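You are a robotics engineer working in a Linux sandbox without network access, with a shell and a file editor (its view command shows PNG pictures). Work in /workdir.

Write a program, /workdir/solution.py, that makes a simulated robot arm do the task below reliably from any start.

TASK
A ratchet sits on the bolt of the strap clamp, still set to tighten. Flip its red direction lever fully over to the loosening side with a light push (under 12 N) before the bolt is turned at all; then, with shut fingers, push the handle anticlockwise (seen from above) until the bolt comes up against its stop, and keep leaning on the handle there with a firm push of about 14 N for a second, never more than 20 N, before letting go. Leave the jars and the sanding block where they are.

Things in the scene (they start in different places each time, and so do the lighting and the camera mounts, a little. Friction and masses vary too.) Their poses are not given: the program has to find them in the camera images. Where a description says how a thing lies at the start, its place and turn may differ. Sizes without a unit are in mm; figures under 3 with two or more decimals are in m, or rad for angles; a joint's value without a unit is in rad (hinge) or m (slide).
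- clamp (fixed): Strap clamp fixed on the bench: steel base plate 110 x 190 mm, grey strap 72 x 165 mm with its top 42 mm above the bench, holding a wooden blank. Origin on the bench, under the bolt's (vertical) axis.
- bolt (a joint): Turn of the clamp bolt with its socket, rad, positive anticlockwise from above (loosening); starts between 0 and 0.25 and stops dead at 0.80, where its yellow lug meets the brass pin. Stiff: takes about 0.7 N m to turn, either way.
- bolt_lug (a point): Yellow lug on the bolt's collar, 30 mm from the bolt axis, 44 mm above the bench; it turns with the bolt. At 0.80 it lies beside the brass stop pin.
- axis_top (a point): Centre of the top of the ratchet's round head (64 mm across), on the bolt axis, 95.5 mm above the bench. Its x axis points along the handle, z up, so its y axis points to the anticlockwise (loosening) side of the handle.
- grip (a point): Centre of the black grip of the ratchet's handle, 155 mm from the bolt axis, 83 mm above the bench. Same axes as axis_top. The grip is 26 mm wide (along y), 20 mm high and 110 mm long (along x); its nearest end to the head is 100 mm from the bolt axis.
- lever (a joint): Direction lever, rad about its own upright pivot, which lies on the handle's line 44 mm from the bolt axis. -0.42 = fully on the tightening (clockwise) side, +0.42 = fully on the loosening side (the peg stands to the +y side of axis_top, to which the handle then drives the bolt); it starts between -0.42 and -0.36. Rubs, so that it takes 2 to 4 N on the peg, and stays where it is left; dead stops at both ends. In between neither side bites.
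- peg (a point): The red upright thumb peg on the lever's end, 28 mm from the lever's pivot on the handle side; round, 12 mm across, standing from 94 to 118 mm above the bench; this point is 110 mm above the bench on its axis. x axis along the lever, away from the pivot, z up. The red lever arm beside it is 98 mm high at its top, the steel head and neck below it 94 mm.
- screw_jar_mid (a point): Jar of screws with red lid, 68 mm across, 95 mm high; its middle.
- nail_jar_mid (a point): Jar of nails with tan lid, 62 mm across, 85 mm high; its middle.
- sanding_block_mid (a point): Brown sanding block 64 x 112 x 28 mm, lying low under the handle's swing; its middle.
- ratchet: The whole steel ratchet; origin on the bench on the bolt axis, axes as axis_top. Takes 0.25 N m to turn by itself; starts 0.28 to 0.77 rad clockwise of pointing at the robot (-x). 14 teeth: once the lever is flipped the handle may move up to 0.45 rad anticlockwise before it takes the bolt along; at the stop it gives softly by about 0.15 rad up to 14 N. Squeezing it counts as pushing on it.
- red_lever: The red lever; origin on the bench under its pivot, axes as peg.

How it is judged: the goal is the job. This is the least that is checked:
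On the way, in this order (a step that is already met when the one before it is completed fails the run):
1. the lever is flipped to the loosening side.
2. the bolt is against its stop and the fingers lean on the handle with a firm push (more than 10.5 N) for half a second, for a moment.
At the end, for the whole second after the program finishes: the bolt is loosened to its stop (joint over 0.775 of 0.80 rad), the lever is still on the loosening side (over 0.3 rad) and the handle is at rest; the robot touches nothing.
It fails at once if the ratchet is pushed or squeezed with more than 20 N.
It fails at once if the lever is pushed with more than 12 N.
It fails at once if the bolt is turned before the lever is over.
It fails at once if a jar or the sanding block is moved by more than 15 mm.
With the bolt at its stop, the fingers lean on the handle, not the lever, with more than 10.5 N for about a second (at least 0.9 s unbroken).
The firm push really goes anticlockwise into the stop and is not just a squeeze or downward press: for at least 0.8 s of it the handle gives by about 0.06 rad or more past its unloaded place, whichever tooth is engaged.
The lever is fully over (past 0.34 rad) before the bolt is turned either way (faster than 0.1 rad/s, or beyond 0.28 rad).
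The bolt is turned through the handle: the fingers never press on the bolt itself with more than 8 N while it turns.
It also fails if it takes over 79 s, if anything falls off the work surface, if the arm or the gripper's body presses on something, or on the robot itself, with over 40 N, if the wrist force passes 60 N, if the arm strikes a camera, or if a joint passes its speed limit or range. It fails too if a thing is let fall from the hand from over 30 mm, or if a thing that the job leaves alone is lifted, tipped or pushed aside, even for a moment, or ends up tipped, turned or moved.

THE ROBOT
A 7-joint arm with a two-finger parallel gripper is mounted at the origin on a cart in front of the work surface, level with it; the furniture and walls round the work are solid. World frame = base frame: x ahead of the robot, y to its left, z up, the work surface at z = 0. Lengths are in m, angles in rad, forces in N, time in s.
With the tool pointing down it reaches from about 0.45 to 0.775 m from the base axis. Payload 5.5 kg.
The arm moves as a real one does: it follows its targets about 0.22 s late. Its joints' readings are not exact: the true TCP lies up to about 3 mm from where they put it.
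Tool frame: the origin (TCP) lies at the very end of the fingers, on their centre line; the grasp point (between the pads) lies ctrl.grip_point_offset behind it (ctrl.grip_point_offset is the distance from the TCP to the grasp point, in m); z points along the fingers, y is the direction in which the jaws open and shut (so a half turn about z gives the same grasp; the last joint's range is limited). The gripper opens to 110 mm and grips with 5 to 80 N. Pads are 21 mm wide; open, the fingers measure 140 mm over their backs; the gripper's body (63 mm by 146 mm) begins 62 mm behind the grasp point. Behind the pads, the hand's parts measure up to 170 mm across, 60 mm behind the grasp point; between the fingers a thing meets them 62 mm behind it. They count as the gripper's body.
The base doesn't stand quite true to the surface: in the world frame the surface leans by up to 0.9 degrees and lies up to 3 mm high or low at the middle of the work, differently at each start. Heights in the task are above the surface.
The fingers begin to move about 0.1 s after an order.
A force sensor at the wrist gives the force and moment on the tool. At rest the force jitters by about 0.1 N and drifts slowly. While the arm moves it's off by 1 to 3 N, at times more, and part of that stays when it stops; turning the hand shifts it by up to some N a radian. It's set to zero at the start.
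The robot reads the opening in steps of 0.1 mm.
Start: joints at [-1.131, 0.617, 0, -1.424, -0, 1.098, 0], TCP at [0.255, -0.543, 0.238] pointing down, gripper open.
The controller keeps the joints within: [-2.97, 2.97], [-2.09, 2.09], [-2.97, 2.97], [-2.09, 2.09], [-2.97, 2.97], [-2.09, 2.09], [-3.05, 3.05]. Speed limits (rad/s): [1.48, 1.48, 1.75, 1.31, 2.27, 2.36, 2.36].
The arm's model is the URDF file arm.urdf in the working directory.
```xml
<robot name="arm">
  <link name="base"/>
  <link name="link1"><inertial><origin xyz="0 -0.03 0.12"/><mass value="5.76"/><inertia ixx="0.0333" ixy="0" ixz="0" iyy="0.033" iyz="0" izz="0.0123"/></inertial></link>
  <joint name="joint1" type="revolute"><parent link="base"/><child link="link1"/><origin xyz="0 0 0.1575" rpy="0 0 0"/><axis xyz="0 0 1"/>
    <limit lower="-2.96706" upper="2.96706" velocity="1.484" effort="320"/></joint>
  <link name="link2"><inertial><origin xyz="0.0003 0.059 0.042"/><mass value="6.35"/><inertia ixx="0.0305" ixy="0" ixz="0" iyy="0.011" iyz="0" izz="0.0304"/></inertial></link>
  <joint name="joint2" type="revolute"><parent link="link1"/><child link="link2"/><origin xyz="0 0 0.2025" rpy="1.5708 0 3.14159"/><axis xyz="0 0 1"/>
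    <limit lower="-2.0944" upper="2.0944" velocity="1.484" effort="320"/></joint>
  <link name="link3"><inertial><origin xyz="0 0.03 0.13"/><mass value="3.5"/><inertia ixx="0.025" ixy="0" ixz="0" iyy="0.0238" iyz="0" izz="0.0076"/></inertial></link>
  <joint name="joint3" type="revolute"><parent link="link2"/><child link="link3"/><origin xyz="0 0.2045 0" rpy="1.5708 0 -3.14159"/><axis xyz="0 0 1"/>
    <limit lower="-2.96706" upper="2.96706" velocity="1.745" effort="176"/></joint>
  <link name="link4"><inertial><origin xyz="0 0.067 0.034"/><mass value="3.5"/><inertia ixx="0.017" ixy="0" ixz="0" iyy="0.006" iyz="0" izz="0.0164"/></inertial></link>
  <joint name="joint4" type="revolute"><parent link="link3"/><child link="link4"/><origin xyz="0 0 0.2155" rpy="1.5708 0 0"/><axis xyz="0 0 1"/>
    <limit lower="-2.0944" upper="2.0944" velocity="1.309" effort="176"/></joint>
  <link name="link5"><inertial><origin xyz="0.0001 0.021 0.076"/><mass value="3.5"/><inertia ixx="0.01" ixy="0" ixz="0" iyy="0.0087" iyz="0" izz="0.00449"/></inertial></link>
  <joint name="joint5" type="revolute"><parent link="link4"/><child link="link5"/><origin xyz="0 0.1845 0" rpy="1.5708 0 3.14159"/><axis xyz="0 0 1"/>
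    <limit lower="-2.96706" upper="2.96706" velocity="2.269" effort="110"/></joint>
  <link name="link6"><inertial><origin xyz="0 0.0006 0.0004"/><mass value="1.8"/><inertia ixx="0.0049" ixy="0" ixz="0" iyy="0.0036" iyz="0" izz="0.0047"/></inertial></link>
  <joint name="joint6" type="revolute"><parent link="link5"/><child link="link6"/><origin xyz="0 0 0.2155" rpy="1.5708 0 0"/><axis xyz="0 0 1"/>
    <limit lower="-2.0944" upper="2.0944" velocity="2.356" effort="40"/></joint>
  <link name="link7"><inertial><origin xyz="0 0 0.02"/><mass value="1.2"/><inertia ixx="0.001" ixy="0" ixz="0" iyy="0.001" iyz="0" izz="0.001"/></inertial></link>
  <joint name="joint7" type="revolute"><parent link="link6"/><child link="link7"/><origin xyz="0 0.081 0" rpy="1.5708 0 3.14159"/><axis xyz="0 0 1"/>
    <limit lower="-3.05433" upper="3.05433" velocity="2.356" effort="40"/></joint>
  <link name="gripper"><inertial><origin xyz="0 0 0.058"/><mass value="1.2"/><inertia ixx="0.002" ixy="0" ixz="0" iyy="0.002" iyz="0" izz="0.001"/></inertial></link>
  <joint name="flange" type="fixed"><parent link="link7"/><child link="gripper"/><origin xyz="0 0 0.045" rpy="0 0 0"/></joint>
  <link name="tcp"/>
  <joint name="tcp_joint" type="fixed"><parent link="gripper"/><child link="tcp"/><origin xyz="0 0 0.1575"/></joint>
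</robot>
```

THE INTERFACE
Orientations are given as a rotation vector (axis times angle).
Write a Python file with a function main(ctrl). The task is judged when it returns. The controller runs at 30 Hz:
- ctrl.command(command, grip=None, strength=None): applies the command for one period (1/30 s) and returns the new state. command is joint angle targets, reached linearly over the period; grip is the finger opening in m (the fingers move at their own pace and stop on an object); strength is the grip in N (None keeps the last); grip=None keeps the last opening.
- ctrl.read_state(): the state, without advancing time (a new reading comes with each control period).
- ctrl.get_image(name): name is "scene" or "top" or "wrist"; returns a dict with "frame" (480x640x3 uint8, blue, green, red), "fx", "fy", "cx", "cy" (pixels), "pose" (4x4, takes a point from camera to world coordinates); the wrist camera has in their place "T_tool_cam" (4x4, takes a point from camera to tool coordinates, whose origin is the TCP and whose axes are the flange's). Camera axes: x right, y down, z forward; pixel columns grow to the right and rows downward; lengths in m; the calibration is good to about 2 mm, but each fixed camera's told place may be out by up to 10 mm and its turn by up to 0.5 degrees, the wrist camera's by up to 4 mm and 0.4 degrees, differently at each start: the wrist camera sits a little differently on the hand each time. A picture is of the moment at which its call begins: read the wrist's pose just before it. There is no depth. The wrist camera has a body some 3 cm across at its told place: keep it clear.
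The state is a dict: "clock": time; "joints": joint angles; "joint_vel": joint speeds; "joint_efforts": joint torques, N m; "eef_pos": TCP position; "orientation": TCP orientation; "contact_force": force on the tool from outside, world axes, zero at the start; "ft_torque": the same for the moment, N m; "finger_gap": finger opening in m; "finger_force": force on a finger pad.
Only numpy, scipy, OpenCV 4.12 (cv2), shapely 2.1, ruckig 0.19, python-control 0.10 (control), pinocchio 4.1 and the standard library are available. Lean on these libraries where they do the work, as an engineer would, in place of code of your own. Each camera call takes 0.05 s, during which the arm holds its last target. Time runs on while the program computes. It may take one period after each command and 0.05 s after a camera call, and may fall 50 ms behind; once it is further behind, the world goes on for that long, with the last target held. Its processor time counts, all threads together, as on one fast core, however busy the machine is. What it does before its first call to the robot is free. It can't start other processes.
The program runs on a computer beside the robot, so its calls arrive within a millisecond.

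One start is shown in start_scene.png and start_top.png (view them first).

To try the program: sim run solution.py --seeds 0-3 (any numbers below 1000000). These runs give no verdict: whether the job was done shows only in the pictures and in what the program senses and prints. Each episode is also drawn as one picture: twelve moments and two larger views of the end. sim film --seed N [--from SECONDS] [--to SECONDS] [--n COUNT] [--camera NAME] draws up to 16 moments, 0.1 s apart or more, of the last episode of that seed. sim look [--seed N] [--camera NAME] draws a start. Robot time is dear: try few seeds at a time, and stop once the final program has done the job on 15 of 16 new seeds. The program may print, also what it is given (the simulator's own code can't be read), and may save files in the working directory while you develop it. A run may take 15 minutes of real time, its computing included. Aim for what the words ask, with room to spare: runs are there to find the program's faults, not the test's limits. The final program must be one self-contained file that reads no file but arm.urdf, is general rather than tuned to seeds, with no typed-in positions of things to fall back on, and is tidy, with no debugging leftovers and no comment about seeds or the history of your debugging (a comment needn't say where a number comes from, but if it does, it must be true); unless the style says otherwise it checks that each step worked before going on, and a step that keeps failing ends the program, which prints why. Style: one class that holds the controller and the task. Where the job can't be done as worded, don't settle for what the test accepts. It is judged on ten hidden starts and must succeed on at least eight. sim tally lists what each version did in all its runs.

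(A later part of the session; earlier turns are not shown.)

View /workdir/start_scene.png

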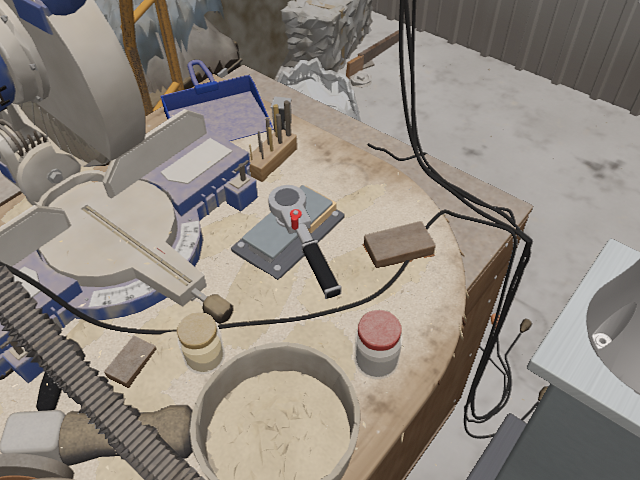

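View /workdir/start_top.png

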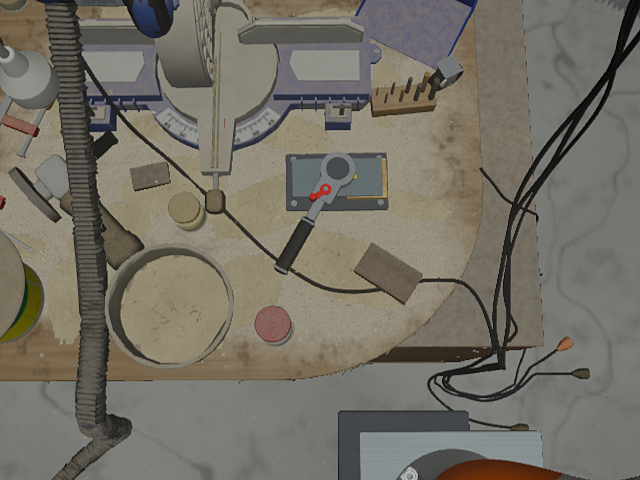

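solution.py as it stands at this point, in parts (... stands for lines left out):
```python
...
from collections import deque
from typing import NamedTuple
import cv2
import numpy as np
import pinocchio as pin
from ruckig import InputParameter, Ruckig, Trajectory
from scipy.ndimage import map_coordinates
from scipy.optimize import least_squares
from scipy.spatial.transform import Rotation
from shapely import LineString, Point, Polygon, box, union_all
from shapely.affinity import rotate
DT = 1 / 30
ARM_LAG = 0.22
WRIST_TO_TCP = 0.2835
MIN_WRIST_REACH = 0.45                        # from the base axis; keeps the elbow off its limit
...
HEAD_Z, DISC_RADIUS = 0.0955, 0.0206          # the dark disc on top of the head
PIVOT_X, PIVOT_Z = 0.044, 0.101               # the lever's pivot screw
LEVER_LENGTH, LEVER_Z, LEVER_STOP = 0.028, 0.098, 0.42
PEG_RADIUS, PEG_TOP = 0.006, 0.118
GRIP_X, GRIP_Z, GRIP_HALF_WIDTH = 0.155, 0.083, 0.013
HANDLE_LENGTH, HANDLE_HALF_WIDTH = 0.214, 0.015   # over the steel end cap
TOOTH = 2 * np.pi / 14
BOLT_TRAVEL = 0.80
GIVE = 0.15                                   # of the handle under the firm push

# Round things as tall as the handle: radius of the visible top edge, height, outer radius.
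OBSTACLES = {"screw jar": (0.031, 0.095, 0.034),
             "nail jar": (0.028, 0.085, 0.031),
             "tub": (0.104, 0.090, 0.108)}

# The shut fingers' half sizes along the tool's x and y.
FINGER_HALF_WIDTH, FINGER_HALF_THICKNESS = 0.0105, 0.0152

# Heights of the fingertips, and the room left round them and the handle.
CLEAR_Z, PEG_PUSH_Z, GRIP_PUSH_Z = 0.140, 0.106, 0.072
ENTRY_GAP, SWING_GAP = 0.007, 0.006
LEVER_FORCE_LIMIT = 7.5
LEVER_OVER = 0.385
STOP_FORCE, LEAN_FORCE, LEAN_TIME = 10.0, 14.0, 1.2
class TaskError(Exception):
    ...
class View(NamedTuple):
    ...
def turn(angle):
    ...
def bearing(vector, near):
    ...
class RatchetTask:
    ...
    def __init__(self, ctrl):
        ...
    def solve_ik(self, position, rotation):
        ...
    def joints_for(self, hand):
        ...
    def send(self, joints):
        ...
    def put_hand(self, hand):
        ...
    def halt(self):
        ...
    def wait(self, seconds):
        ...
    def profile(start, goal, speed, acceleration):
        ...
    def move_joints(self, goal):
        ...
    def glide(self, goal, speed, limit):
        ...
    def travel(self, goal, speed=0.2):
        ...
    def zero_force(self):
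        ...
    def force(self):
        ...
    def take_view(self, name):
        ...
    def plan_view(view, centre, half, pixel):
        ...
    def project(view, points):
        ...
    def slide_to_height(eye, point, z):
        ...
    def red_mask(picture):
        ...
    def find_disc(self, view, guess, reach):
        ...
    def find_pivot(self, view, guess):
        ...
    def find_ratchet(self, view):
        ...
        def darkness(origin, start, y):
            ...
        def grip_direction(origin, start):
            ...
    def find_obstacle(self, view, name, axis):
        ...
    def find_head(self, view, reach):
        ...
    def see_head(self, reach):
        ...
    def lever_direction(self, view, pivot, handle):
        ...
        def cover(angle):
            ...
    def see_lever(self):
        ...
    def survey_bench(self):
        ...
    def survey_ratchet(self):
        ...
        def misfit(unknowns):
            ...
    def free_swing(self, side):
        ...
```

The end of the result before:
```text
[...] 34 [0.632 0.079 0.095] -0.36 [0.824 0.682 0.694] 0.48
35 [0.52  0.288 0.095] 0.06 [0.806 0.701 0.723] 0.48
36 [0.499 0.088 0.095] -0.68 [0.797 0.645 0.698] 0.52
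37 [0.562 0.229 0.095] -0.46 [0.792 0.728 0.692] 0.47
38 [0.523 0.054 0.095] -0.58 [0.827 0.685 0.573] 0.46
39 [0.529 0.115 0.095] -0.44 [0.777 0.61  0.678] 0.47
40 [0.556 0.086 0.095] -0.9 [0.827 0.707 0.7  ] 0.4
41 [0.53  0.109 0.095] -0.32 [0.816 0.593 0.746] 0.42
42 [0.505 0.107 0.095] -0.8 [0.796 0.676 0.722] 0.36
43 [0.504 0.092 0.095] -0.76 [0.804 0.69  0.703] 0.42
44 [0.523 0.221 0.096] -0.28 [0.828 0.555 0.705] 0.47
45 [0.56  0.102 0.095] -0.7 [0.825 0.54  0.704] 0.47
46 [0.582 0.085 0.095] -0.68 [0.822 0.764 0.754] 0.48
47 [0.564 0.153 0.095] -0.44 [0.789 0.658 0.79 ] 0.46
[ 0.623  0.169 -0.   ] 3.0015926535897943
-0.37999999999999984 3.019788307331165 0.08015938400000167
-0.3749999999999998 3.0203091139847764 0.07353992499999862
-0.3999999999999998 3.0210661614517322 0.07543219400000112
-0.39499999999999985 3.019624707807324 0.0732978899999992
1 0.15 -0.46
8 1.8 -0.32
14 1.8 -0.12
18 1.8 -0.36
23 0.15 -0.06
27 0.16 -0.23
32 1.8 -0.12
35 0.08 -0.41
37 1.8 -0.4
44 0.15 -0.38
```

```bash
cd /workdir; cat > dev/d.py <<'E'
import sys,time;sys.path.insert(0,'.')
import solution as S
from solution import *
import pickle,glob
np.set_printoptions(precision=4,suppress=True,linewidth=150)
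sh,log=pickle.load(open('dev/p1.pk','rb'))
class C:
    def read_state(s): return s.x[0]
    def get_image(s,n): return s.x[1][n]
c=C();c.x=sh[0];T=RatchetTask(c);T.camera_shift=np.array([-.0021,.0023,0])
top=T.take_view('top');sc=T.take_view('scene');c.x=sh[1];w1=T.take_view('wrist');c.x=sh[2];w2=T.take_view('wrist')
rows=[]
for z in (.06,.075,.09):
    rows.append(np.hstack([T.plan_view(v,np.array([.39,.45,z]),.2,.0008)[0] for v in (top,sc,w1,w2)]))
cv2.imwrite('dev/m.png',np.clip(np.vstack(rows)*1.4,0,255))
cv2.imwrite('dev/m0.png',cv2.resize(sc.frame[260:480,150:450],None,fx=4,fy=4,interpolation=cv2.INTER_CUBIC))
E
python3 dev/d.py
```

View /workdir/dev/m.png

View /workdir/dev/m0.png

```text
[ WARN:0@1.010] global loadsave.cpp:1063 imwrite_ Unsupported depth image for selected encoder is fallbacked to CV_8U.
```

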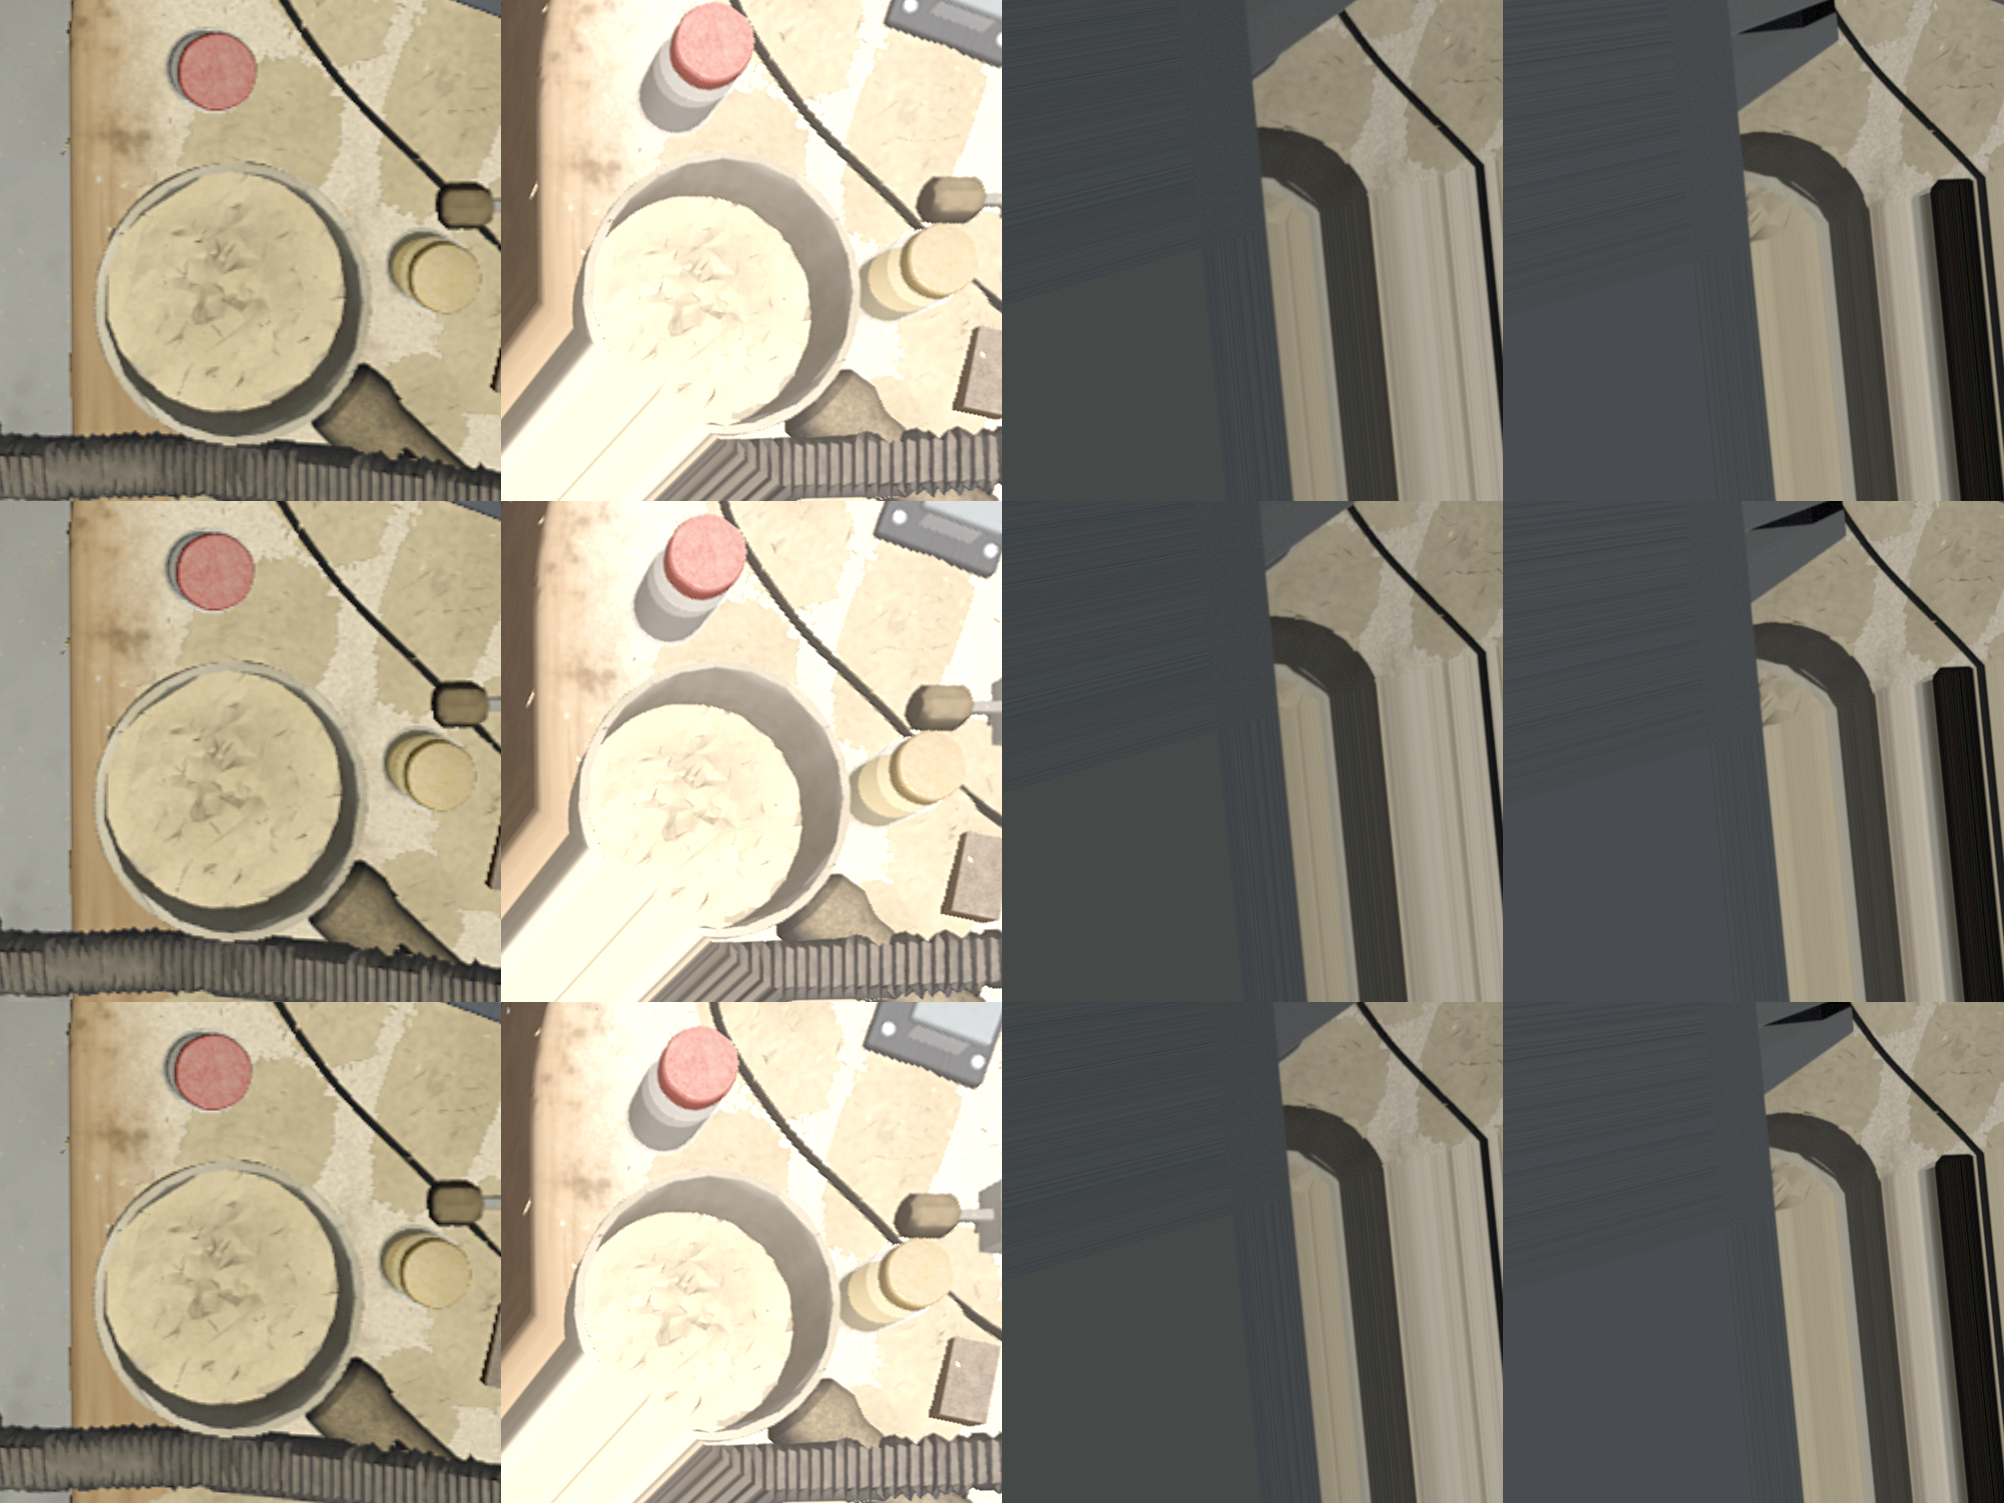

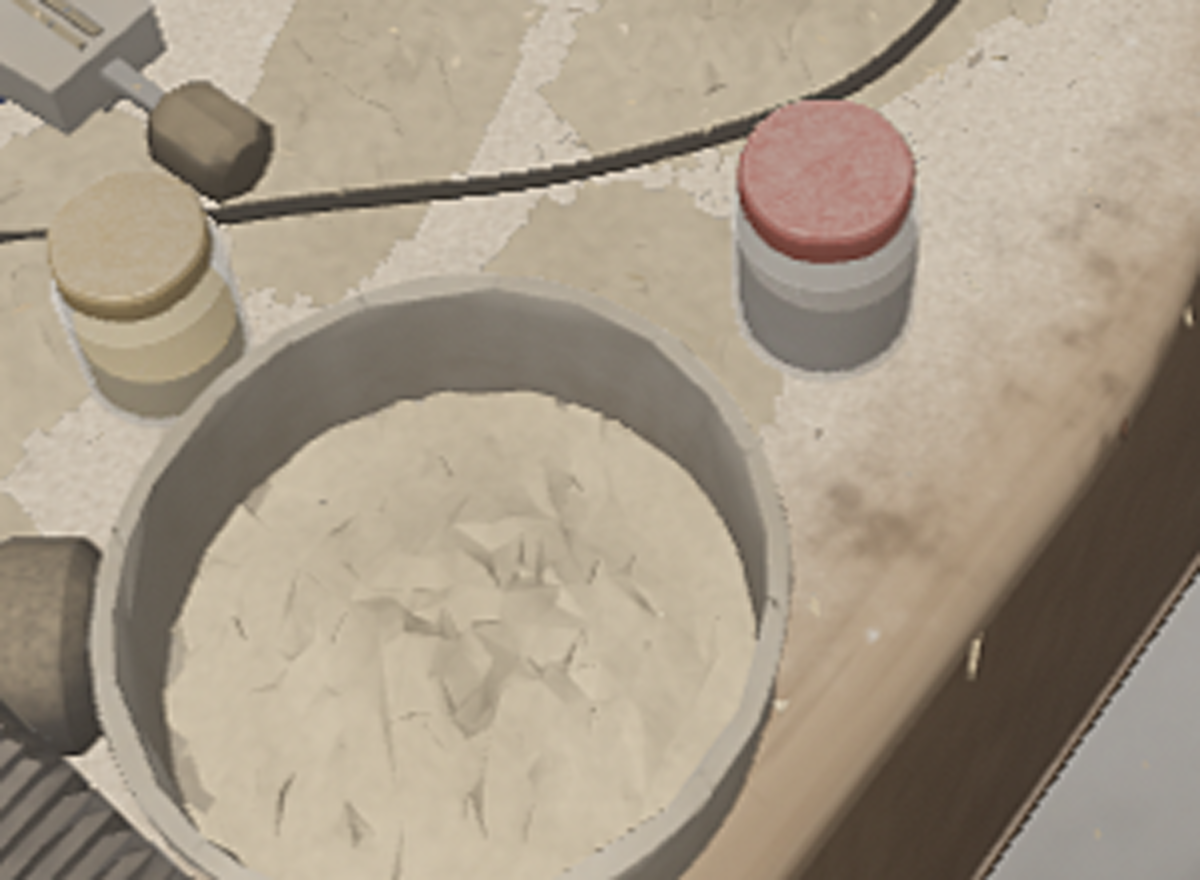

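```bash
cd /workdir; python3 - <<'E'
s=open('solution.py').read()
s=s.replace('"tub": (0.104, 0.090, 0.108)','"tub": (0.105, 0.077, 0.109)')
s+='''
    # ---------------------------------------------------------------- the lever

    def flip_lever(self):
        """Nudge the peg across with the back of the shut fingers."""
        angle = self.see_lever()
        yaw, x = self.handle, PIVOT_X + LEVER_LENGTH * np.cos(LEVER_STOP / 2)
        touching = LEVER_LENGTH * np.sin(angle) - PEG_RADIUS - FINGER_HALF_THICKNESS
        self.zero_force()
        self.travel([yaw, x, touching - ENTRY_GAP, CLEAR_Z])
        self.travel([yaw, x, touching - ENTRY_GAP, PEG_PUSH_Z], 0.06)
        self.zero_force()
        y = touching
        for goal in (-0.3, -0.15, 0.0, 0.15, 0.3, 0.43, 0.43, 0.43):
            y += LEVER_LENGTH * (np.sin(goal) - np.sin(angle))
            self.glide([yaw, x, y, PEG_PUSH_Z], 0.015, LEVER_FORCE_LIMIT)
            self.wait(0.5)
            y, angle = self.hand[2], self.see_lever()
            print(self.state['clock'], 'y', y, 'lever', angle, 'handle', self.handle - yaw, self.force())
            if angle > LEVER_OVER:
                break
        self.travel([yaw, x, y - ENTRY_GAP, PEG_PUSH_Z])
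        self.travel([yaw, x, y - ENTRY_GAP, CLEAR_Z])
        angle = self.see_lever()
        if angle < LEVER_OVER - 0.02:
            raise TaskError(f"the lever only went to {angle:.2f} rad")
        print(f"lever over at {angle:.2f} rad")

    # ---------------------------------------------------------------- the handle

    def pushing_radius(self, side, end):
        """Where along the grip the fingers have room to push it to `end`, moving towards `side`."""
        near, far = GRIP_HALF_WIDTH, GRIP_HALF_WIDTH + 2 * FINGER_HALF_THICKNESS + ENTRY_GAP
        for x in GRIP_X + np.array([0.0, -0.015, -0.03, -0.04, 0.02]):
            fingers = box(x - FINGER_HALF_WIDTH, -side * near, x + FINGER_HALF_WIDTH, -side * far)
            if all(rotate(fingers, angle, (0, 0), use_radians=True).distance(self.obstacles) > ENTRY_GAP
                   for angle in np.linspace(self.handle, end, 20)):
                return x
        raise TaskError("there is no room for the fingers beside the handle")

    def take_position(self, side, end):
        """Lower the fingers beside the grip, ready to push it towards `side`."""
        x, y = self.pushing_radius(side, end), -side * (GRIP_HALF_WIDTH + FINGER_HALF_THICKNESS)
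        self.travel([self.handle - side * ENTRY_GAP / x, x, y, CLEAR_Z])
        self.travel([*self.hand[:3], GRIP_PUSH_Z], 0.1)
        self.zero_force()

    def let_go(self, side):
        """Back off from the handle, which lies at self.handle when unloaded, and rise."""
        self.glide([self.handle - side * 0.004 / self.hand[1], *self.hand[1:]], 0.06, np.inf)
        self.wait(0.2)
        self.travel([*self.hand[:3], CLEAR_Z])

    def lean(self, end):
        """Push on with the firm force until it has been held at a standstill; False if `end` comes first."""
        held = deque(maxlen=round(LEAN_TIME / DT))
        for _ in range(round(12 / DT)):
            force = self.force()
            rate = np.clip(0.018 * (LEAN_FORCE - np.linalg.norm(force)), -0.3, 0.2)
            if self.hand[0] + rate * DT > end:
                return False
            self.put_hand(self.hand + DT * np.array([rate, -1e-4 * force[0], 0, -1e-4 * force[2]]))
            if abs(force[1] - LEAN_FORCE) < 1.5:
                held.append(force[1])
            else:
                held.clear()
            if len(held) == held.maxlen:
                print(f"leant on the handle with {np.mean(held):.1f} N for {LEAN_TIME} s")
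                return True
        raise TaskError("the push at the stop does not settle")

    def run(self):
        self.survey_bench()
        self.survey_ratchet()
        self.flip_lever()
        end = min(self.free_swing(1), self.handle + 1.6)
        self.take_position(1, end)
        print(self.glide([end, *self.hand[1:]], 0.04, STOP_FORCE), self.hand, self.state['clock'])
        self.wait(0.3)
        self.glide([self.hand[0] - 0.2, *self.hand[1:]], 0.06, np.inf)
        self.zero_force()
        self.lean(end)
        self.handle = self.hand[0] - 0.2
        self.let_go(1)
        print(self.handle + 0.2)
        self.travel([self.handle, 0.07, 0.0, 0.15])
        self.wait(0.4)
        print(self.see_lever(), self.handle)


def main(ctrl):
    try:
        RatchetTask(ctrl).run()
    except TaskError as error:
        print("stopped:", error)
'''
open('solution.py','w').write(s)
E
cat > dev/tail.py <<'E'

_main=main
def main(ctrl):
    import pickle,time,sys
    L=[];I=[]
    class W:
        def read_state(s): return ctrl.read_state()
        def get_image(s,n):
            st=ctrl.read_state();im=ctrl.get_image(n);I.append((n,st,im));return im
        def command(s,*a,**k):
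            st=ctrl.command(*a,**k);t=sys._getframe(1).f_locals['self']
            L.append((st,None if t.hand is None else t.hand.copy(),t.force_zero.copy(),t.axis.copy()));return st
    try: _main(W())
    finally:
        n=f'dev/log_{time.time_ns()%10**13//10**6}.pk';pickle.dump((L,I),open(n,'wb'));print(n)
E
cat > dev/plot.py <<'E'
import pickle,sys,glob,os,numpy as np,cv2
fs=sys.argv[1:] or [max(glob.glob('dev/log_*'),key=os.path.getmtime)]
out=[]
for fn in fs:
    L,I=pickle.load(open(fn,'rb'));L=[l for l in L if l[1] is not None]
    t=np.array([l[0]['clock'] for l in L]);H=np.array([l[1] for l in L]);F=np.array([l[2]-l[0]['contact_force'] for l in L])
    c,s=np.cos(H[:,0]),np.sin(H[:,0]);F=np.c_[c*F[:,0]+s*F[:,1],-s*F[:,0]+c*F[:,1],F[:,2]]
    h=800 if len(fs)==1 else 400
    im=np.full((h,1900,3),255,np.uint8);X=lambda t_:(30+(t_-t[0])/(t[-1]-t[0])*1860);Y=lambda f:h*(20-f)/28
    for f in range(-8,21,2): cv2.line(im,(30,int(Y(f))),(1900,int(Y(f))),(220,)*3);cv2.putText(im,str(f),(0,int(Y(f))+4),0,.4,(0,0,0))
    for k in range(int(t[0])+1,int(t[-1])+1): cv2.line(im,(int(X(k)),0),(int(X(k)),h),(230,)*3);cv2.putText(im,str(k),(int(X(k)),h-3),0,.4,(0,0,0))
    for v,col in((F[:,0],(0,0,255)),(F[:,2],(255,0,0)),(F[:,1],(0,140,0)),((H[:,0]-np.pi)*10+6,(0,0,0)),(H[:,3]*100,(200,0,200))):
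        cv2.polylines(im,[np.c_[X(t),Y(v)].astype(np.int32)],0,col,1,cv2.LINE_AA)
    out.append(im)
cv2.imwrite('dev/plot.png',np.vstack(out))
w=[i[2]['frame'] for i in I if i[0]=='wrist'][-12:];w+=[w[0]*0]*(12-len(w))
cv2.imwrite('dev/m.png',cv2.resize(np.vstack([np.hstack(w[k:k+4]) for k in(0,4,8)]),None,fx=.75,fy=.75))
E
cat solution.py dev/tail.py > dev/t.py; sim run dev/t.py --seeds 0; python3 dev/plot.py
```

View /workdir/dev/plot.png

View /workdir/dev/m.png

```text
seed 0: ran (32.35 s, 0.07 s of it while the program computed)
  peaks (forces smoothed over 0.04 s; joint_speed as a share of its limit): {'wrist_N': 13.75, 'joint_speed': 0.68}
  printed:
    bolt axis at [0.6163 0.168  0.001 ], handle -0.12 rad from the robot
    11.25 y -0.029474565786517505 lever -0.31999999999999973 handle 0.0012387248673668694 [-4.11583725  4.15546431  0.03118474]
    12.2333 y -0.024850969798526995 lever -0.1549999999999996 handle 0.003072641270597032 [-3.68131096  4.17871285  0.13019563]
    13.1833 y -0.020528327018374988 lever 0.015000000000000527 handle 0.002854966462114028 [-2.85668947  3.30436228 -0.10665436]
    14.1 y -0.01676404355929141 lever 0.15500000000000067 handle 0.002777585605801214 [-2.78237396  3.06049232  0.04204781]
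    15.0167 y -0.012812120552925937 lever 0.3000000000000008 handle 0.003520643875376095 [-1.79151644  2.57288355  1.21830725]
    15.9 y -0.009414303871425566 lever 0.4250000000000009 handle 0.005543347878445459 [1.8779418  4.20292689 3.69956948]
    lever over at 0.42 rad
    False [ 3.75811184  0.155      -0.0282      0.072     ] 22.9667
    leant on the handle with 13.3 N for 1.2 s
    3.8517672800420653
    0.43000000000000094 3.7085224379662147
    dev/log_7651725.pk
seed 0 drawn, picture: /workdir/pics/film_4_0.png
1 run
```

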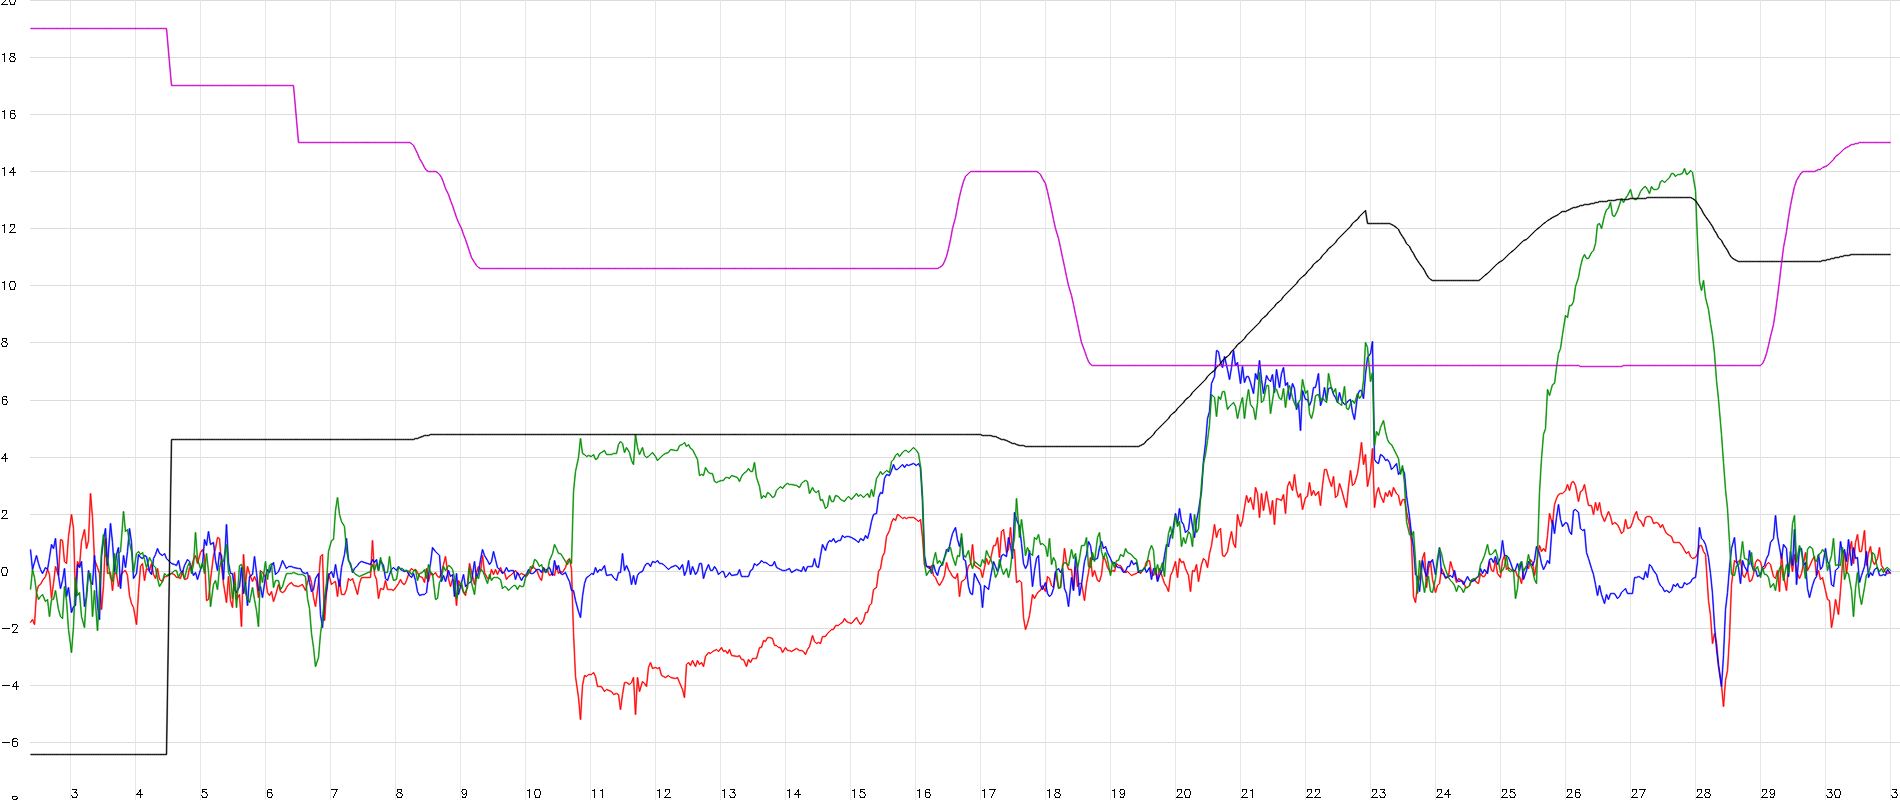

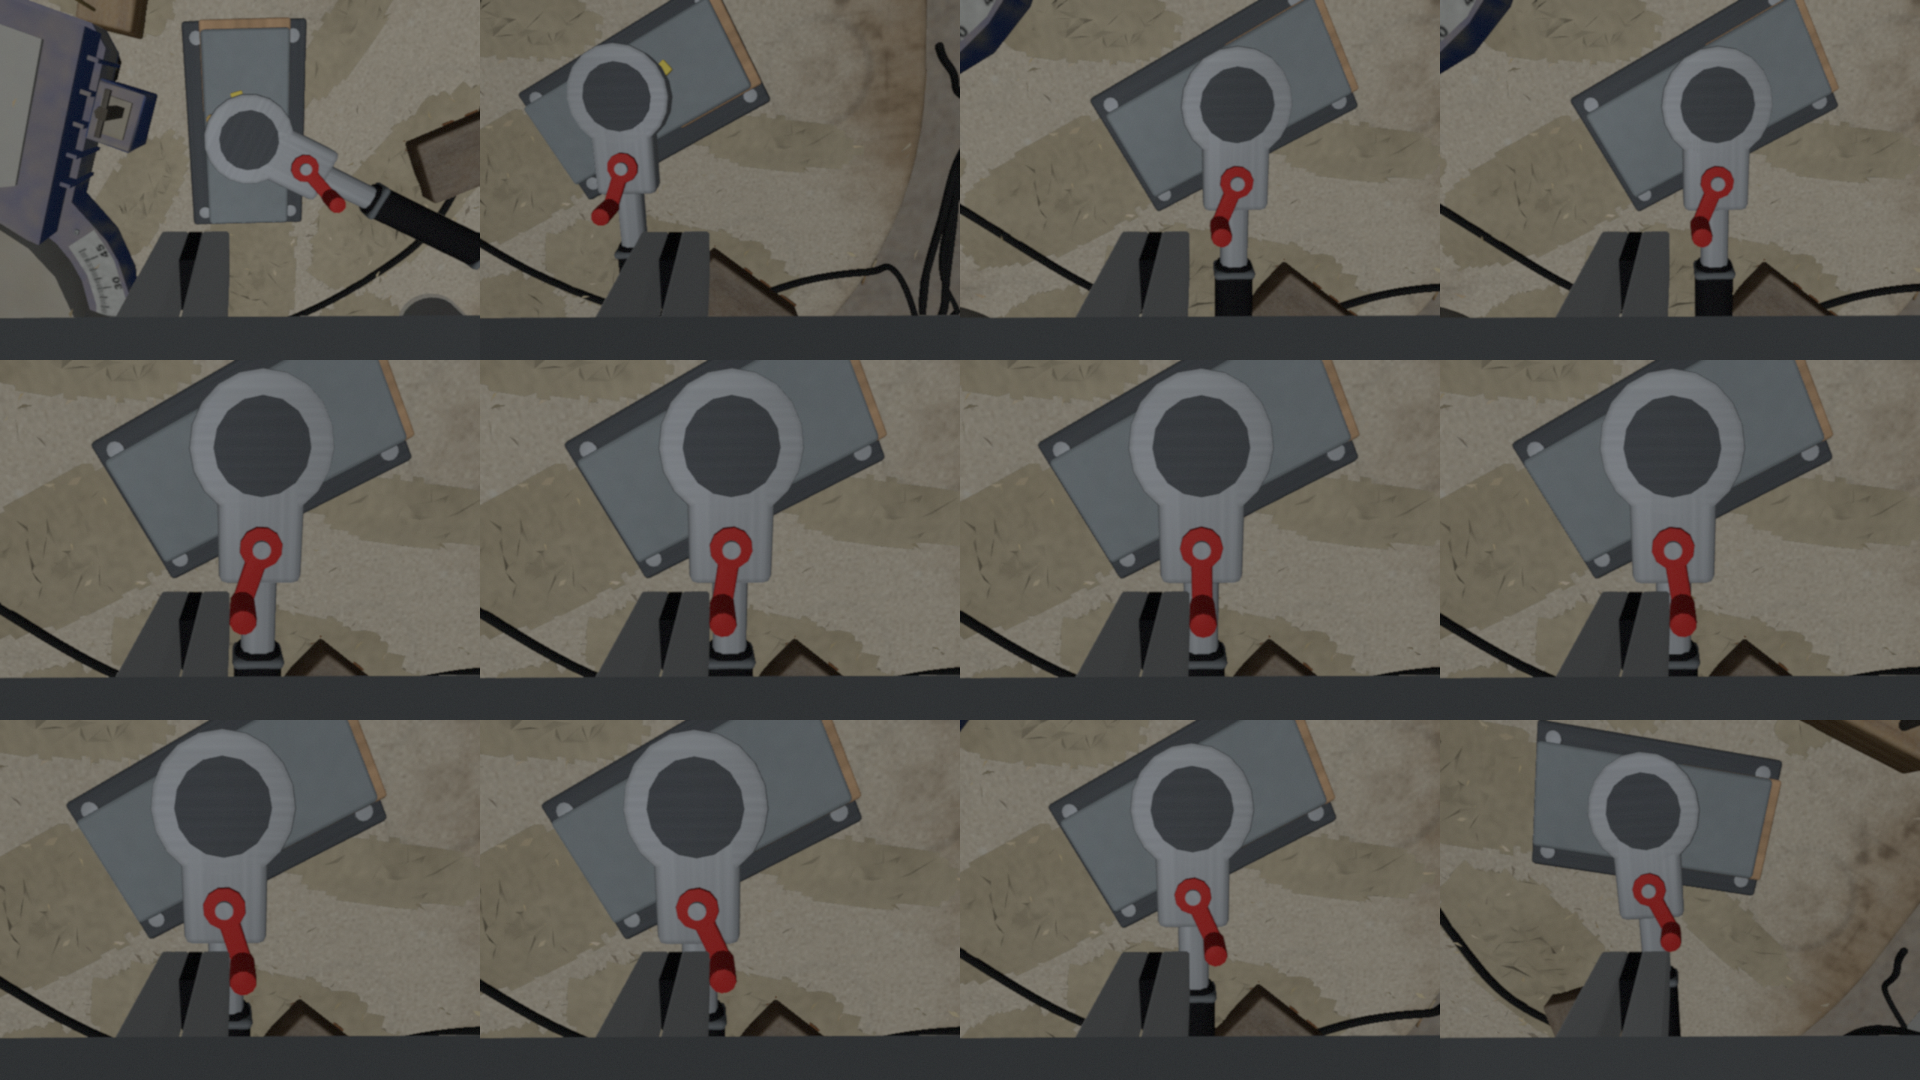

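```bash
cd /workdir; cat > dev/e.py <<'E'
import pickle,sys,glob,os,numpy as np
np.set_printoptions(precision=2,suppress=True,linewidth=150)
L,I=pickle.load(open(sys.argv[1],'rb'))
for st,h,z,ax in L[::3]:
    if h is not None and float(sys.argv[2])<st['clock']<float(sys.argv[3]):
        c,s=np.cos(h[0]),np.sin(h[0]);R=np.array([[c,s,0],[-s,c,0],[0,0,1]]);p=st['eef_pos']-ax
        print(round(st['clock'],2),round(h[0],3),h[1:]*1e3,'dr,dz',np.array([np.hypot(*p[:2])-np.hypot(*h[1:3]),p[2]-h[3]])*1e3,'dy',round((R@p-h[1:])[1]*1e3,2),R@(z-st['contact_force']),st['finger_gap'])
E
python3 dev/e.py dev/log_7651725.pk 19 29;  python3 dev/e.py dev/log_7651725.pk 14.6 16.4
```

```text
19.1 2.98 [155.  -28.2  72. ] dr,dz [0.01 0.6 ] dy 0.01 [0.27 0.38 0.18] 0.00044
19.2 2.98 [155.  -28.2  72. ] dr,dz [0.   0.24] dy 0.0 [ 0.02  0.53 -0.03] 0.00044
19.3 2.98 [155.  -28.2  72. ] dr,dz [0.  0.1] dy 0.0 [-0.08  0.62  0.18] 0.00044
19.4 2.98 [155.  -28.2  72. ] dr,dz [0.   0.04] dy -0.0 [-0.08  0.4   0.32] 0.00044
19.5 2.985 [155.  -28.2  72. ] dr,dz [-0.01  0.02] dy -0.76 [0.02 0.05 0.05] 0.00044
19.6 3.006 [155.  -28.2  72. ] dr,dz [-0.02  0.01] dy -3.76 [0.38 0.73 0.12] 0.00044
19.7 3.03 [155.  -28.2  72. ] dr,dz [-0.01  0.  ] dy -5.93 [ 0.12 -0.1   0.1 ] 0.00044
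19.8 3.054 [155.  -28.2  72. ] dr,dz [-0.02 -0.01] dy -6.93 [-0.22  0.31  0.07] 0.00044
19.9 3.078 [155.  -28.2  72. ] dr,dz [-0.05  0.  ] dy -7.43 [-0.7   1.32  0.89] 0.00044
20.0 3.102 [155.  -28.2  72. ] dr,dz [-0.05 -0.01] dy -7.64 [0.34 1.95 2.04] 0.00044
20.1 3.126 [155.  -28.2  72. ] dr,dz [-0.05 -0.02] dy -7.71 [0.31 0.87 1.74] 0.00044
20.2 3.15 [155.  -28.2  72. ] dr,dz [-0.05 -0.02] dy -7.74 [-0.14  1.38  1.48] 0.00044
20.3 3.174 [155.  -28.2  72. ] dr,dz [-0.05 -0.02] dy -7.75 [0.01 1.98 1.19] 0.00044
20.4 3.198 [155.  -28.2  72. ] dr,dz [-0.05 -0.03] dy -7.79 [0.24 3.09 2.8 ] 0.00044
20.5 3.222 [155.  -28.2  72. ] dr,dz [-0.02 -0.05] dy -7.9 [0.14 4.6  5.34] 0.00044
20.6 3.246 [155.  -28.2  72. ] dr,dz [-0.   -0.08] dy -8.02 [1.65 6.09 6.83] 0.00044
20.7 3.27 [155.  -28.2  72. ] dr,dz [-0.   -0.09] dy -8.03 [1.51 6.02 7.3 ] 0.00044
20.8 3.294 [155.  -28.2  72. ] dr,dz [-0.   -0.09] dy -8.03 [0.71 5.68 7.06] 0.00044
20.9 3.318 [155.  -28.2  72. ] dr,dz [-0.01 -0.09] dy -8.03 [0.97 5.93 7.74] 0.00044
21.0 3.342 [155.  -28.2  72. ] dr,dz [-0.07 -0.07] dy -8.04 [1.56 5.83 6.57] 0.00044
21.1 3.366 [155.  -28.2  72. ] dr,dz [-0.07 -0.08] dy -8.03 [2.64 5.96 6.81] 0.00044
21.2 3.39 [155.  -28.2  72. ] dr,dz [-0.07 -0.08] dy -8.03 [2.16 5.72 6.24] 0.00044
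21.3 3.414 [155.  -28.2  72. ] dr,dz [-0.07 -0.08] dy -8.03 [1.88 6.97 7.37] 0.00044
21.4 3.438 [155.  -28.2  72. ] dr,dz [-0.07 -0.08] dy -8.03 [2.78 6.52 6.84] 0.00044
21.5 3.462 [155.  -28.2  72. ] dr,dz [-0.08 -0.09] dy -8.04 [2.48 5.99 6.88] 0.00044
21.6 3.486 [155.  -28.2  72. ] dr,dz [-0.08 -0.09] dy -8.04 [2.52 6.07 6.45] 0.00044
21.7 3.51 [155.  -28.2  72. ] dr,dz [-0.08 -0.09] dy -8.04 [2.04 5.74 6.52] 0.00044
21.8 3.534 [155.  -28.2  72. ] dr,dz [-0.08 -0.09] dy -8.04 [2.83 6.09 6.58] 0.00044
21.9 3.558 [155.  -28.2  72. ] dr,dz [-0.08 -0.09] dy -8.05 [2.59 5.93 5.9 ] 0.00044
22.0 3.582 [155.  -28.2  72. ] dr,dz [-0.08 -0.09] dy -8.05 [2.59 6.24 6.  ] 0.00044
22.1 3.606 [155.  -28.2  72. ] dr,dz [-0.09 -0.1 ] dy -8.05 [2.64 5.35 5.98] 0.00044
22.2 3.63 [155.  -28.2  72. ] dr,dz [-0.09 -0.1 ] dy -8.06 [2.81 6.2  6.92] 0.00044
22.3 3.654 [155.  -28.2  72. ] dr,dz [-0.09 -0.1 ] dy -8.06 [3.58 5.98 6.45] 0.00044
22.4 3.678 [155.  -28.2  72. ] dr,dz [-0.07 -0.11] dy -8.07 [2.96 6.41 6.44] 0.00044
22.5 3.702 [155.  -28.2  72. ] dr,dz [-0.08 -0.11] dy -8.08 [2.65 5.9  5.92] 0.00044
22.6 3.726 [155.  -28.2  72. ] dr,dz [-0.08 -0.11] dy -8.08 [2.48 6.46 5.85] 0.00044
22.7 3.75 [155.  -28.2  72. ] dr,dz [-0.09 -0.11] dy -8.09 [3.53 5.88 6.01] 0.00044
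22.8 3.774 [155.  -28.2  72. ] dr,dz [-0.09 -0.11] dy -8.09 [3.41 6.24 6.14] 0.00044
22.9 3.798 [155.  -28.2  72. ] dr,dz [-0.1  -0.12] dy -8.1 [3.74 6.69 6.06] 0.00044
23.0 3.758 [155.  -28.2  72. ] dr,dz [-0.1  -0.15] dy 1.55 [3.49 6.65 7.64] 0.00044
23.1 3.758 [155.  -28.2  72. ] dr,dz [-0.12 -0.11] dy 1.66 [2.72 4.88 3.81] 0.00044
23.2 3.758 [155.  -28.2  72. ] dr,dz [-0.09 -0.07] dy 0.7 [2.4  5.27 4.03] 0.00044
23.3 3.758 [155.  -28.2  72. ] dr,dz [-0.09 -0.06] dy 0.17 [2.84 4.49 3.8 ] 0.00044
23.4 3.746 [155.  -28.2  72. ] dr,dz [-0.08 -0.06] dy 1.66 [2.74 4.08 3.79] 0.00044
23.5 3.714 [155.  -28.2  72. ] dr,dz [-0.09 -0.05] dy 5.95 [2.5  3.72 3.6 ] 0.00044
23.6 3.678 [155.  -28.2  72. ] dr,dz [-0.1  -0.04] dy 9.01 [1.61 1.28 1.92] 0.00044
23.7 3.642 [155.  -28.2  72. ] dr,dz [-0.11 -0.01] dy 10.55 [-1.09  0.38 -0.1 ] 0.00044
23.8 3.606 [155.  -28.2  72. ] dr,dz [-0.15 -0.  ] dy 11.23 [ 0.44 -0.29  0.38] 0.00044
23.9 3.572 [155.  -28.2  72. ] dr,dz [-0.18  0.  ] dy 11.12 [ 0.1  -0.19  0.33] 0.00044
24.0 3.558 [155.  -28.2  72. ] dr,dz [-0.18  0.  ] dy 7.89 [-0.74 -0.24 -0.09] 0.00044
24.1 3.558 [155.  -28.2  72. ] dr,dz [-0.14  0.  ] dy 3.84 [ 0.09  0.62 -0.09] 0.00044
24.2 3.558 [155.  -28.2  72. ] dr,dz [-0.07  0.  ] dy 1.65 [-0.17 -0.2  -0.17] 0.00044
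24.3 3.558 [155.  -28.2  72. ] dr,dz [-0.03  0.  ] dy 0.68 [-0.12 -0.49  0.03] 0.00044
24.4 3.558 [155.  -28.2  72. ] dr,dz [-0.01  0.  ] dy 0.28 [-0.31 -0.58 -0.3 ] 0.00044
24.5 3.558 [155.  -28.2  72. ] dr,dz [-0.01  0.  ] dy 0.11 [-0.56 -0.56 -0.17] 0.00044
24.6 3.558 [155.  -28.2  72. ] dr,dz [-0.01  0.  ] dy 0.05 [-0.3  -0.26 -0.31] 0.00044
24.7 3.565 [155.  -28.2  72. ] dr,dz [-0.  0.] dy -1.01 [-0.06  0.23  0.11] 0.00044
24.8 3.585 [155.  -28.2  72. ] dr,dz [-0.01  0.  ] dy -3.74 [ 0.02  0.94 -0.06] 0.00044
24.9 3.605 [155.  -28.2  72. ] dr,dz [-0.02  0.  ] dy -5.26 [-0.01  0.66  0.3 ] 0.00044
25.0 3.625 [155.   -28.2   71.99] dr,dz [-0.03  0.01] dy -5.92 [-0.21 -0.03  0.5 ] 0.00044
25.1 3.645 [155.   -28.2   71.99] dr,dz [-0.04  0.01] dy -6.2 [0.07 0.57 0.57] 0.00044
25.2 3.665 [155.   -28.2   71.98] dr,dz [-0.05  0.01] dy -6.31 [-0.02  0.06 -0.01] 0.00044
25.3 3.685 [155.   -28.2   71.98] dr,dz [-0.06  0.01] dy -6.36 [-0.18  0.25  0.03] 0.00044
25.4 3.705 [155.   -28.2   71.98] dr,dz [-0.07  0.01] dy -6.37 [0.17 0.2  0.03] 0.00044
25.5 3.725 [155.   -28.2   71.98] dr,dz [-0.07  0.  ] dy -6.38 [0.32 0.06 0.2 ] 0.00044
25.6 3.745 [154.99 -28.2   71.97] dr,dz [-0.06  0.01] dy -6.41 [0.89 2.77 0.64] 0.00044
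25.7 3.764 [154.99 -28.2   71.97] dr,dz [-0.04 -0.01] dy -6.56 [0.71 5.01 0.2 ] 0.00044
25.8 3.78 [154.98 -28.2   71.97] dr,dz [-0.03 -0.03] dy -6.03 [1.64 6.53 1.77] 0.00044
25.9 3.792 [154.96 -28.2   71.96] dr,dz [-0.   -0.04] dy -5.32 [2.7  7.64 2.34] 0.00044
26.0 3.803 [154.93 -28.2   71.94] dr,dz [ 0.03 -0.04] dy -4.62 [2.84 8.97 1.71] 0.00044
26.1 3.811 [154.9  -28.2   71.92] dr,dz [ 0.05 -0.05] dy -3.98 [3.13 9.32 1.29] 0.00044
26.2 3.819 [154.87 -28.2   71.9 ] dr,dz [ 0.08 -0.05] dy -3.48 [ 2.46 10.28  2.06] 0.00044
26.3 3.824 [154.84 -28.2   71.88] dr,dz [ 0.11 -0.05] dy -3.02 [ 3.04 11.08  1.46] 0.00044
26.4 3.829 [154.82 -28.2   71.87] dr,dz [ 0.13 -0.05] dy -2.64 [ 2.3  11.17  0.1 ] 0.00044
26.5 3.834 [154.79 -28.2   71.87] dr,dz [ 0.15 -0.07] dy -2.47 [ 2.13 12.14 -0.83] 0.00044
26.6 3.837 [154.77 -28.2   71.88] dr,dz [ 0.17 -0.08] dy -2.2 [ 1.75 12.46 -1.11] 0.00044
26.7 3.84 [154.75 -28.2   71.89] dr,dz [ 0.18 -0.1 ] dy -1.93 [ 1.92 12.9  -0.78] 0.00044
26.8 3.842 [154.73 -28.2   71.89] dr,dz [ 0.2  -0.11] dy -1.73 [ 1.65 12.62 -0.95] 0.00044
26.9 3.844 [154.72 -28.2   71.9 ] dr,dz [ 0.21 -0.12] dy -1.66 [ 1.41 12.91 -0.68] 0.00044
27.0 3.846 [154.7  -28.2   71.91] dr,dz [ 0.22 -0.13] dy -1.55 [ 1.53 13.38 -0.77] 0.00044
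27.1 3.847 [154.68 -28.2   71.92] dr,dz [ 0.24 -0.13] dy -1.43 [ 2.09 13.02 -0.2 ] 0.00044
27.2 3.848 [154.67 -28.2   71.92] dr,dz [ 0.25 -0.14] dy -1.4 [ 1.59 13.42 -0.3 ] 0.00044
27.3 3.849 [154.65 -28.2   71.92] dr,dz [ 0.27 -0.14] dy -1.33 [ 1.91 13.24  0.24] 0.00044
27.4 3.85 [154.63 -28.2   71.92] dr,dz [ 0.28 -0.14] dy -1.28 [ 1.72 13.35 -0.11] 0.00044
27.5 3.851 [154.61 -28.2   71.92] dr,dz [ 0.3  -0.14] dy -1.26 [ 1.64 13.68 -0.56] 0.00044
27.6 3.851 [154.6  -28.2   71.93] dr,dz [ 0.31 -0.15] dy -1.19 [ 1.25 13.8  -0.75] 0.00044
27.7 3.852 [154.58 -28.2   71.93] dr,dz [ 0.32 -0.16] dy -1.12 [ 1.02 13.81 -0.54] 0.00044
27.8 3.852 [154.57 -28.2   71.94] dr,dz [ 0.33 -0.16] dy -1.07 [ 0.88 13.92 -0.55] 0.00044
27.9 3.852 [154.57 -28.2   71.94] dr,dz [ 0.33 -0.16] dy -1.0 [ 0.68 13.94 -0.44] 0.00044
28.0 3.84 [154.57 -28.2   71.94] dr,dz [ 0.32 -0.16] dy 0.75 [ 0.48 13.32 -0.2 ] 0.00044
28.1 3.807 [154.57 -28.2   71.94] dr,dz [ 0.24 -0.15] dy 5.34 [0.91 9.83 1.16] 0.00044
28.2 3.771 [154.57 -28.2   71.94] dr,dz [ 0.23 -0.14] dy 8.46 [-1.01  9.17  0.49] 0.00044
28.3 3.735 [154.57 -28.2   71.94] dr,dz [ 0.22 -0.11] dy 10.02 [-2.17  7.62 -1.9 ] 0.00044
28.4 3.699 [154.57 -28.2   71.94] dr,dz [ 0.21 -0.07] dy 10.79 [-4.    4.8  -4.03] 0.00044
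28.5 3.663 [154.57 -28.2   71.94] dr,dz [ 0.14 -0.06] dy 11.22 [-3.47  2.21 -0.75] 0.00044
28.6 3.633 [154.57 -28.2   71.94] dr,dz [-0.12 -0.02] dy 10.58 [ 0.39 -0.15  1.18] 0.00044
28.7 3.626 [154.57 -28.2   71.94] dr,dz [-0.18  0.  ] dy 6.6 [ 0.4   0.46 -0.44] 0.00044
28.8 3.626 [154.57 -28.2   71.94] dr,dz [-0.12  0.  ] dy 3.05 [0.05 0.4  0.01] 0.00044
28.9 3.626 [154.57 -28.2   71.94] dr,dz [-0.06  0.  ] dy 1.29 [-0.12  0.04  0.02] 0.00044
14.65 3.019 [ 71.38 -12.81 106.  ] dr,dz [ 0.36 -0.05] dy -0.92 [-2.17  2.27  0.99] 0.00044
14.75 3.019 [ 71.38 -12.81 106.  ] dr,dz [ 0.26 -0.05] dy -0.48 [-2.03  2.46  1.14] 0.00044
14.85 3.019 [ 71.38 -12.81 106.  ] dr,dz [ 0.22 -0.05] dy -0.29 [-1.83  2.51  1.1 ] 0.00044
14.95 3.019 [ 71.38 -12.81 106.  ] dr,dz [ 0.2  -0.05] dy -0.21 [-1.76  2.57  1.24] 0.00044
15.1 3.019 [ 71.38 -12.78 106.  ] dr,dz [ 0.2  -0.05] dy -0.2 [-1.63  2.71  1.09] 0.00044
15.2 3.019 [ 71.38 -11.56 106.  ] dr,dz [ 0.39 -0.05] dy -1.37 [-1.72  2.58  1.09] 0.00044
15.3 3.019 [ 71.38 -10.06 106.  ] dr,dz [ 0.52 -0.05] dy -2.41 [-1.21  2.59  1.39] 0.00044
15.4 3.019 [ 71.38  -9.41 106.  ] dr,dz [ 0.4  -0.04] dy -2.09 [-0.55  3.26  2.01] 0.00044
15.5 3.019 [ 71.38  -9.41 106.  ] dr,dz [ 0.18 -0.03] dy -1.16 [0.51 3.41 2.73] 0.00044
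15.6 3.019 [ 71.38  -9.41 106.  ] dr,dz [ 0.05 -0.02] dy -0.65 [1.44 3.46 3.36] 0.00044
15.7 3.019 [ 71.38  -9.41 106.  ] dr,dz [-0.   -0.02] dy -0.42 [1.78 4.04 3.58] 0.00044
15.8 3.019 [ 71.38  -9.41 106.  ] dr,dz [-0.02 -0.02] dy -0.32 [1.87 4.17 3.74] 0.00044
15.9 3.019 [ 71.38  -9.41 106.  ] dr,dz [-0.03 -0.02] dy -0.29 [1.9  4.15 3.72] 0.00044
16.05 3.019 [ 71.38 -10.41 106.  ] dr,dz [-0.17 -0.02] dy 0.71 [1.76 4.13 3.79] 0.00044
16.15 3.019 [ 71.38 -14.26 106.  ] dr,dz [-0.73 -0.02] dy 4.27 [0.26 0.29 0.54] 0.00044
16.25 3.019 [ 71.38 -16.37 106.  ] dr,dz [-0.93  0.  ] dy 4.75 [ 0.19 -0.03 -0.08] 0.00044
16.35 3.019 [ 71.38 -16.41 106.04] dr,dz [-0.52 -0.03] dy 2.48 [-0.39  0.28 -0.14] 0.00044
```

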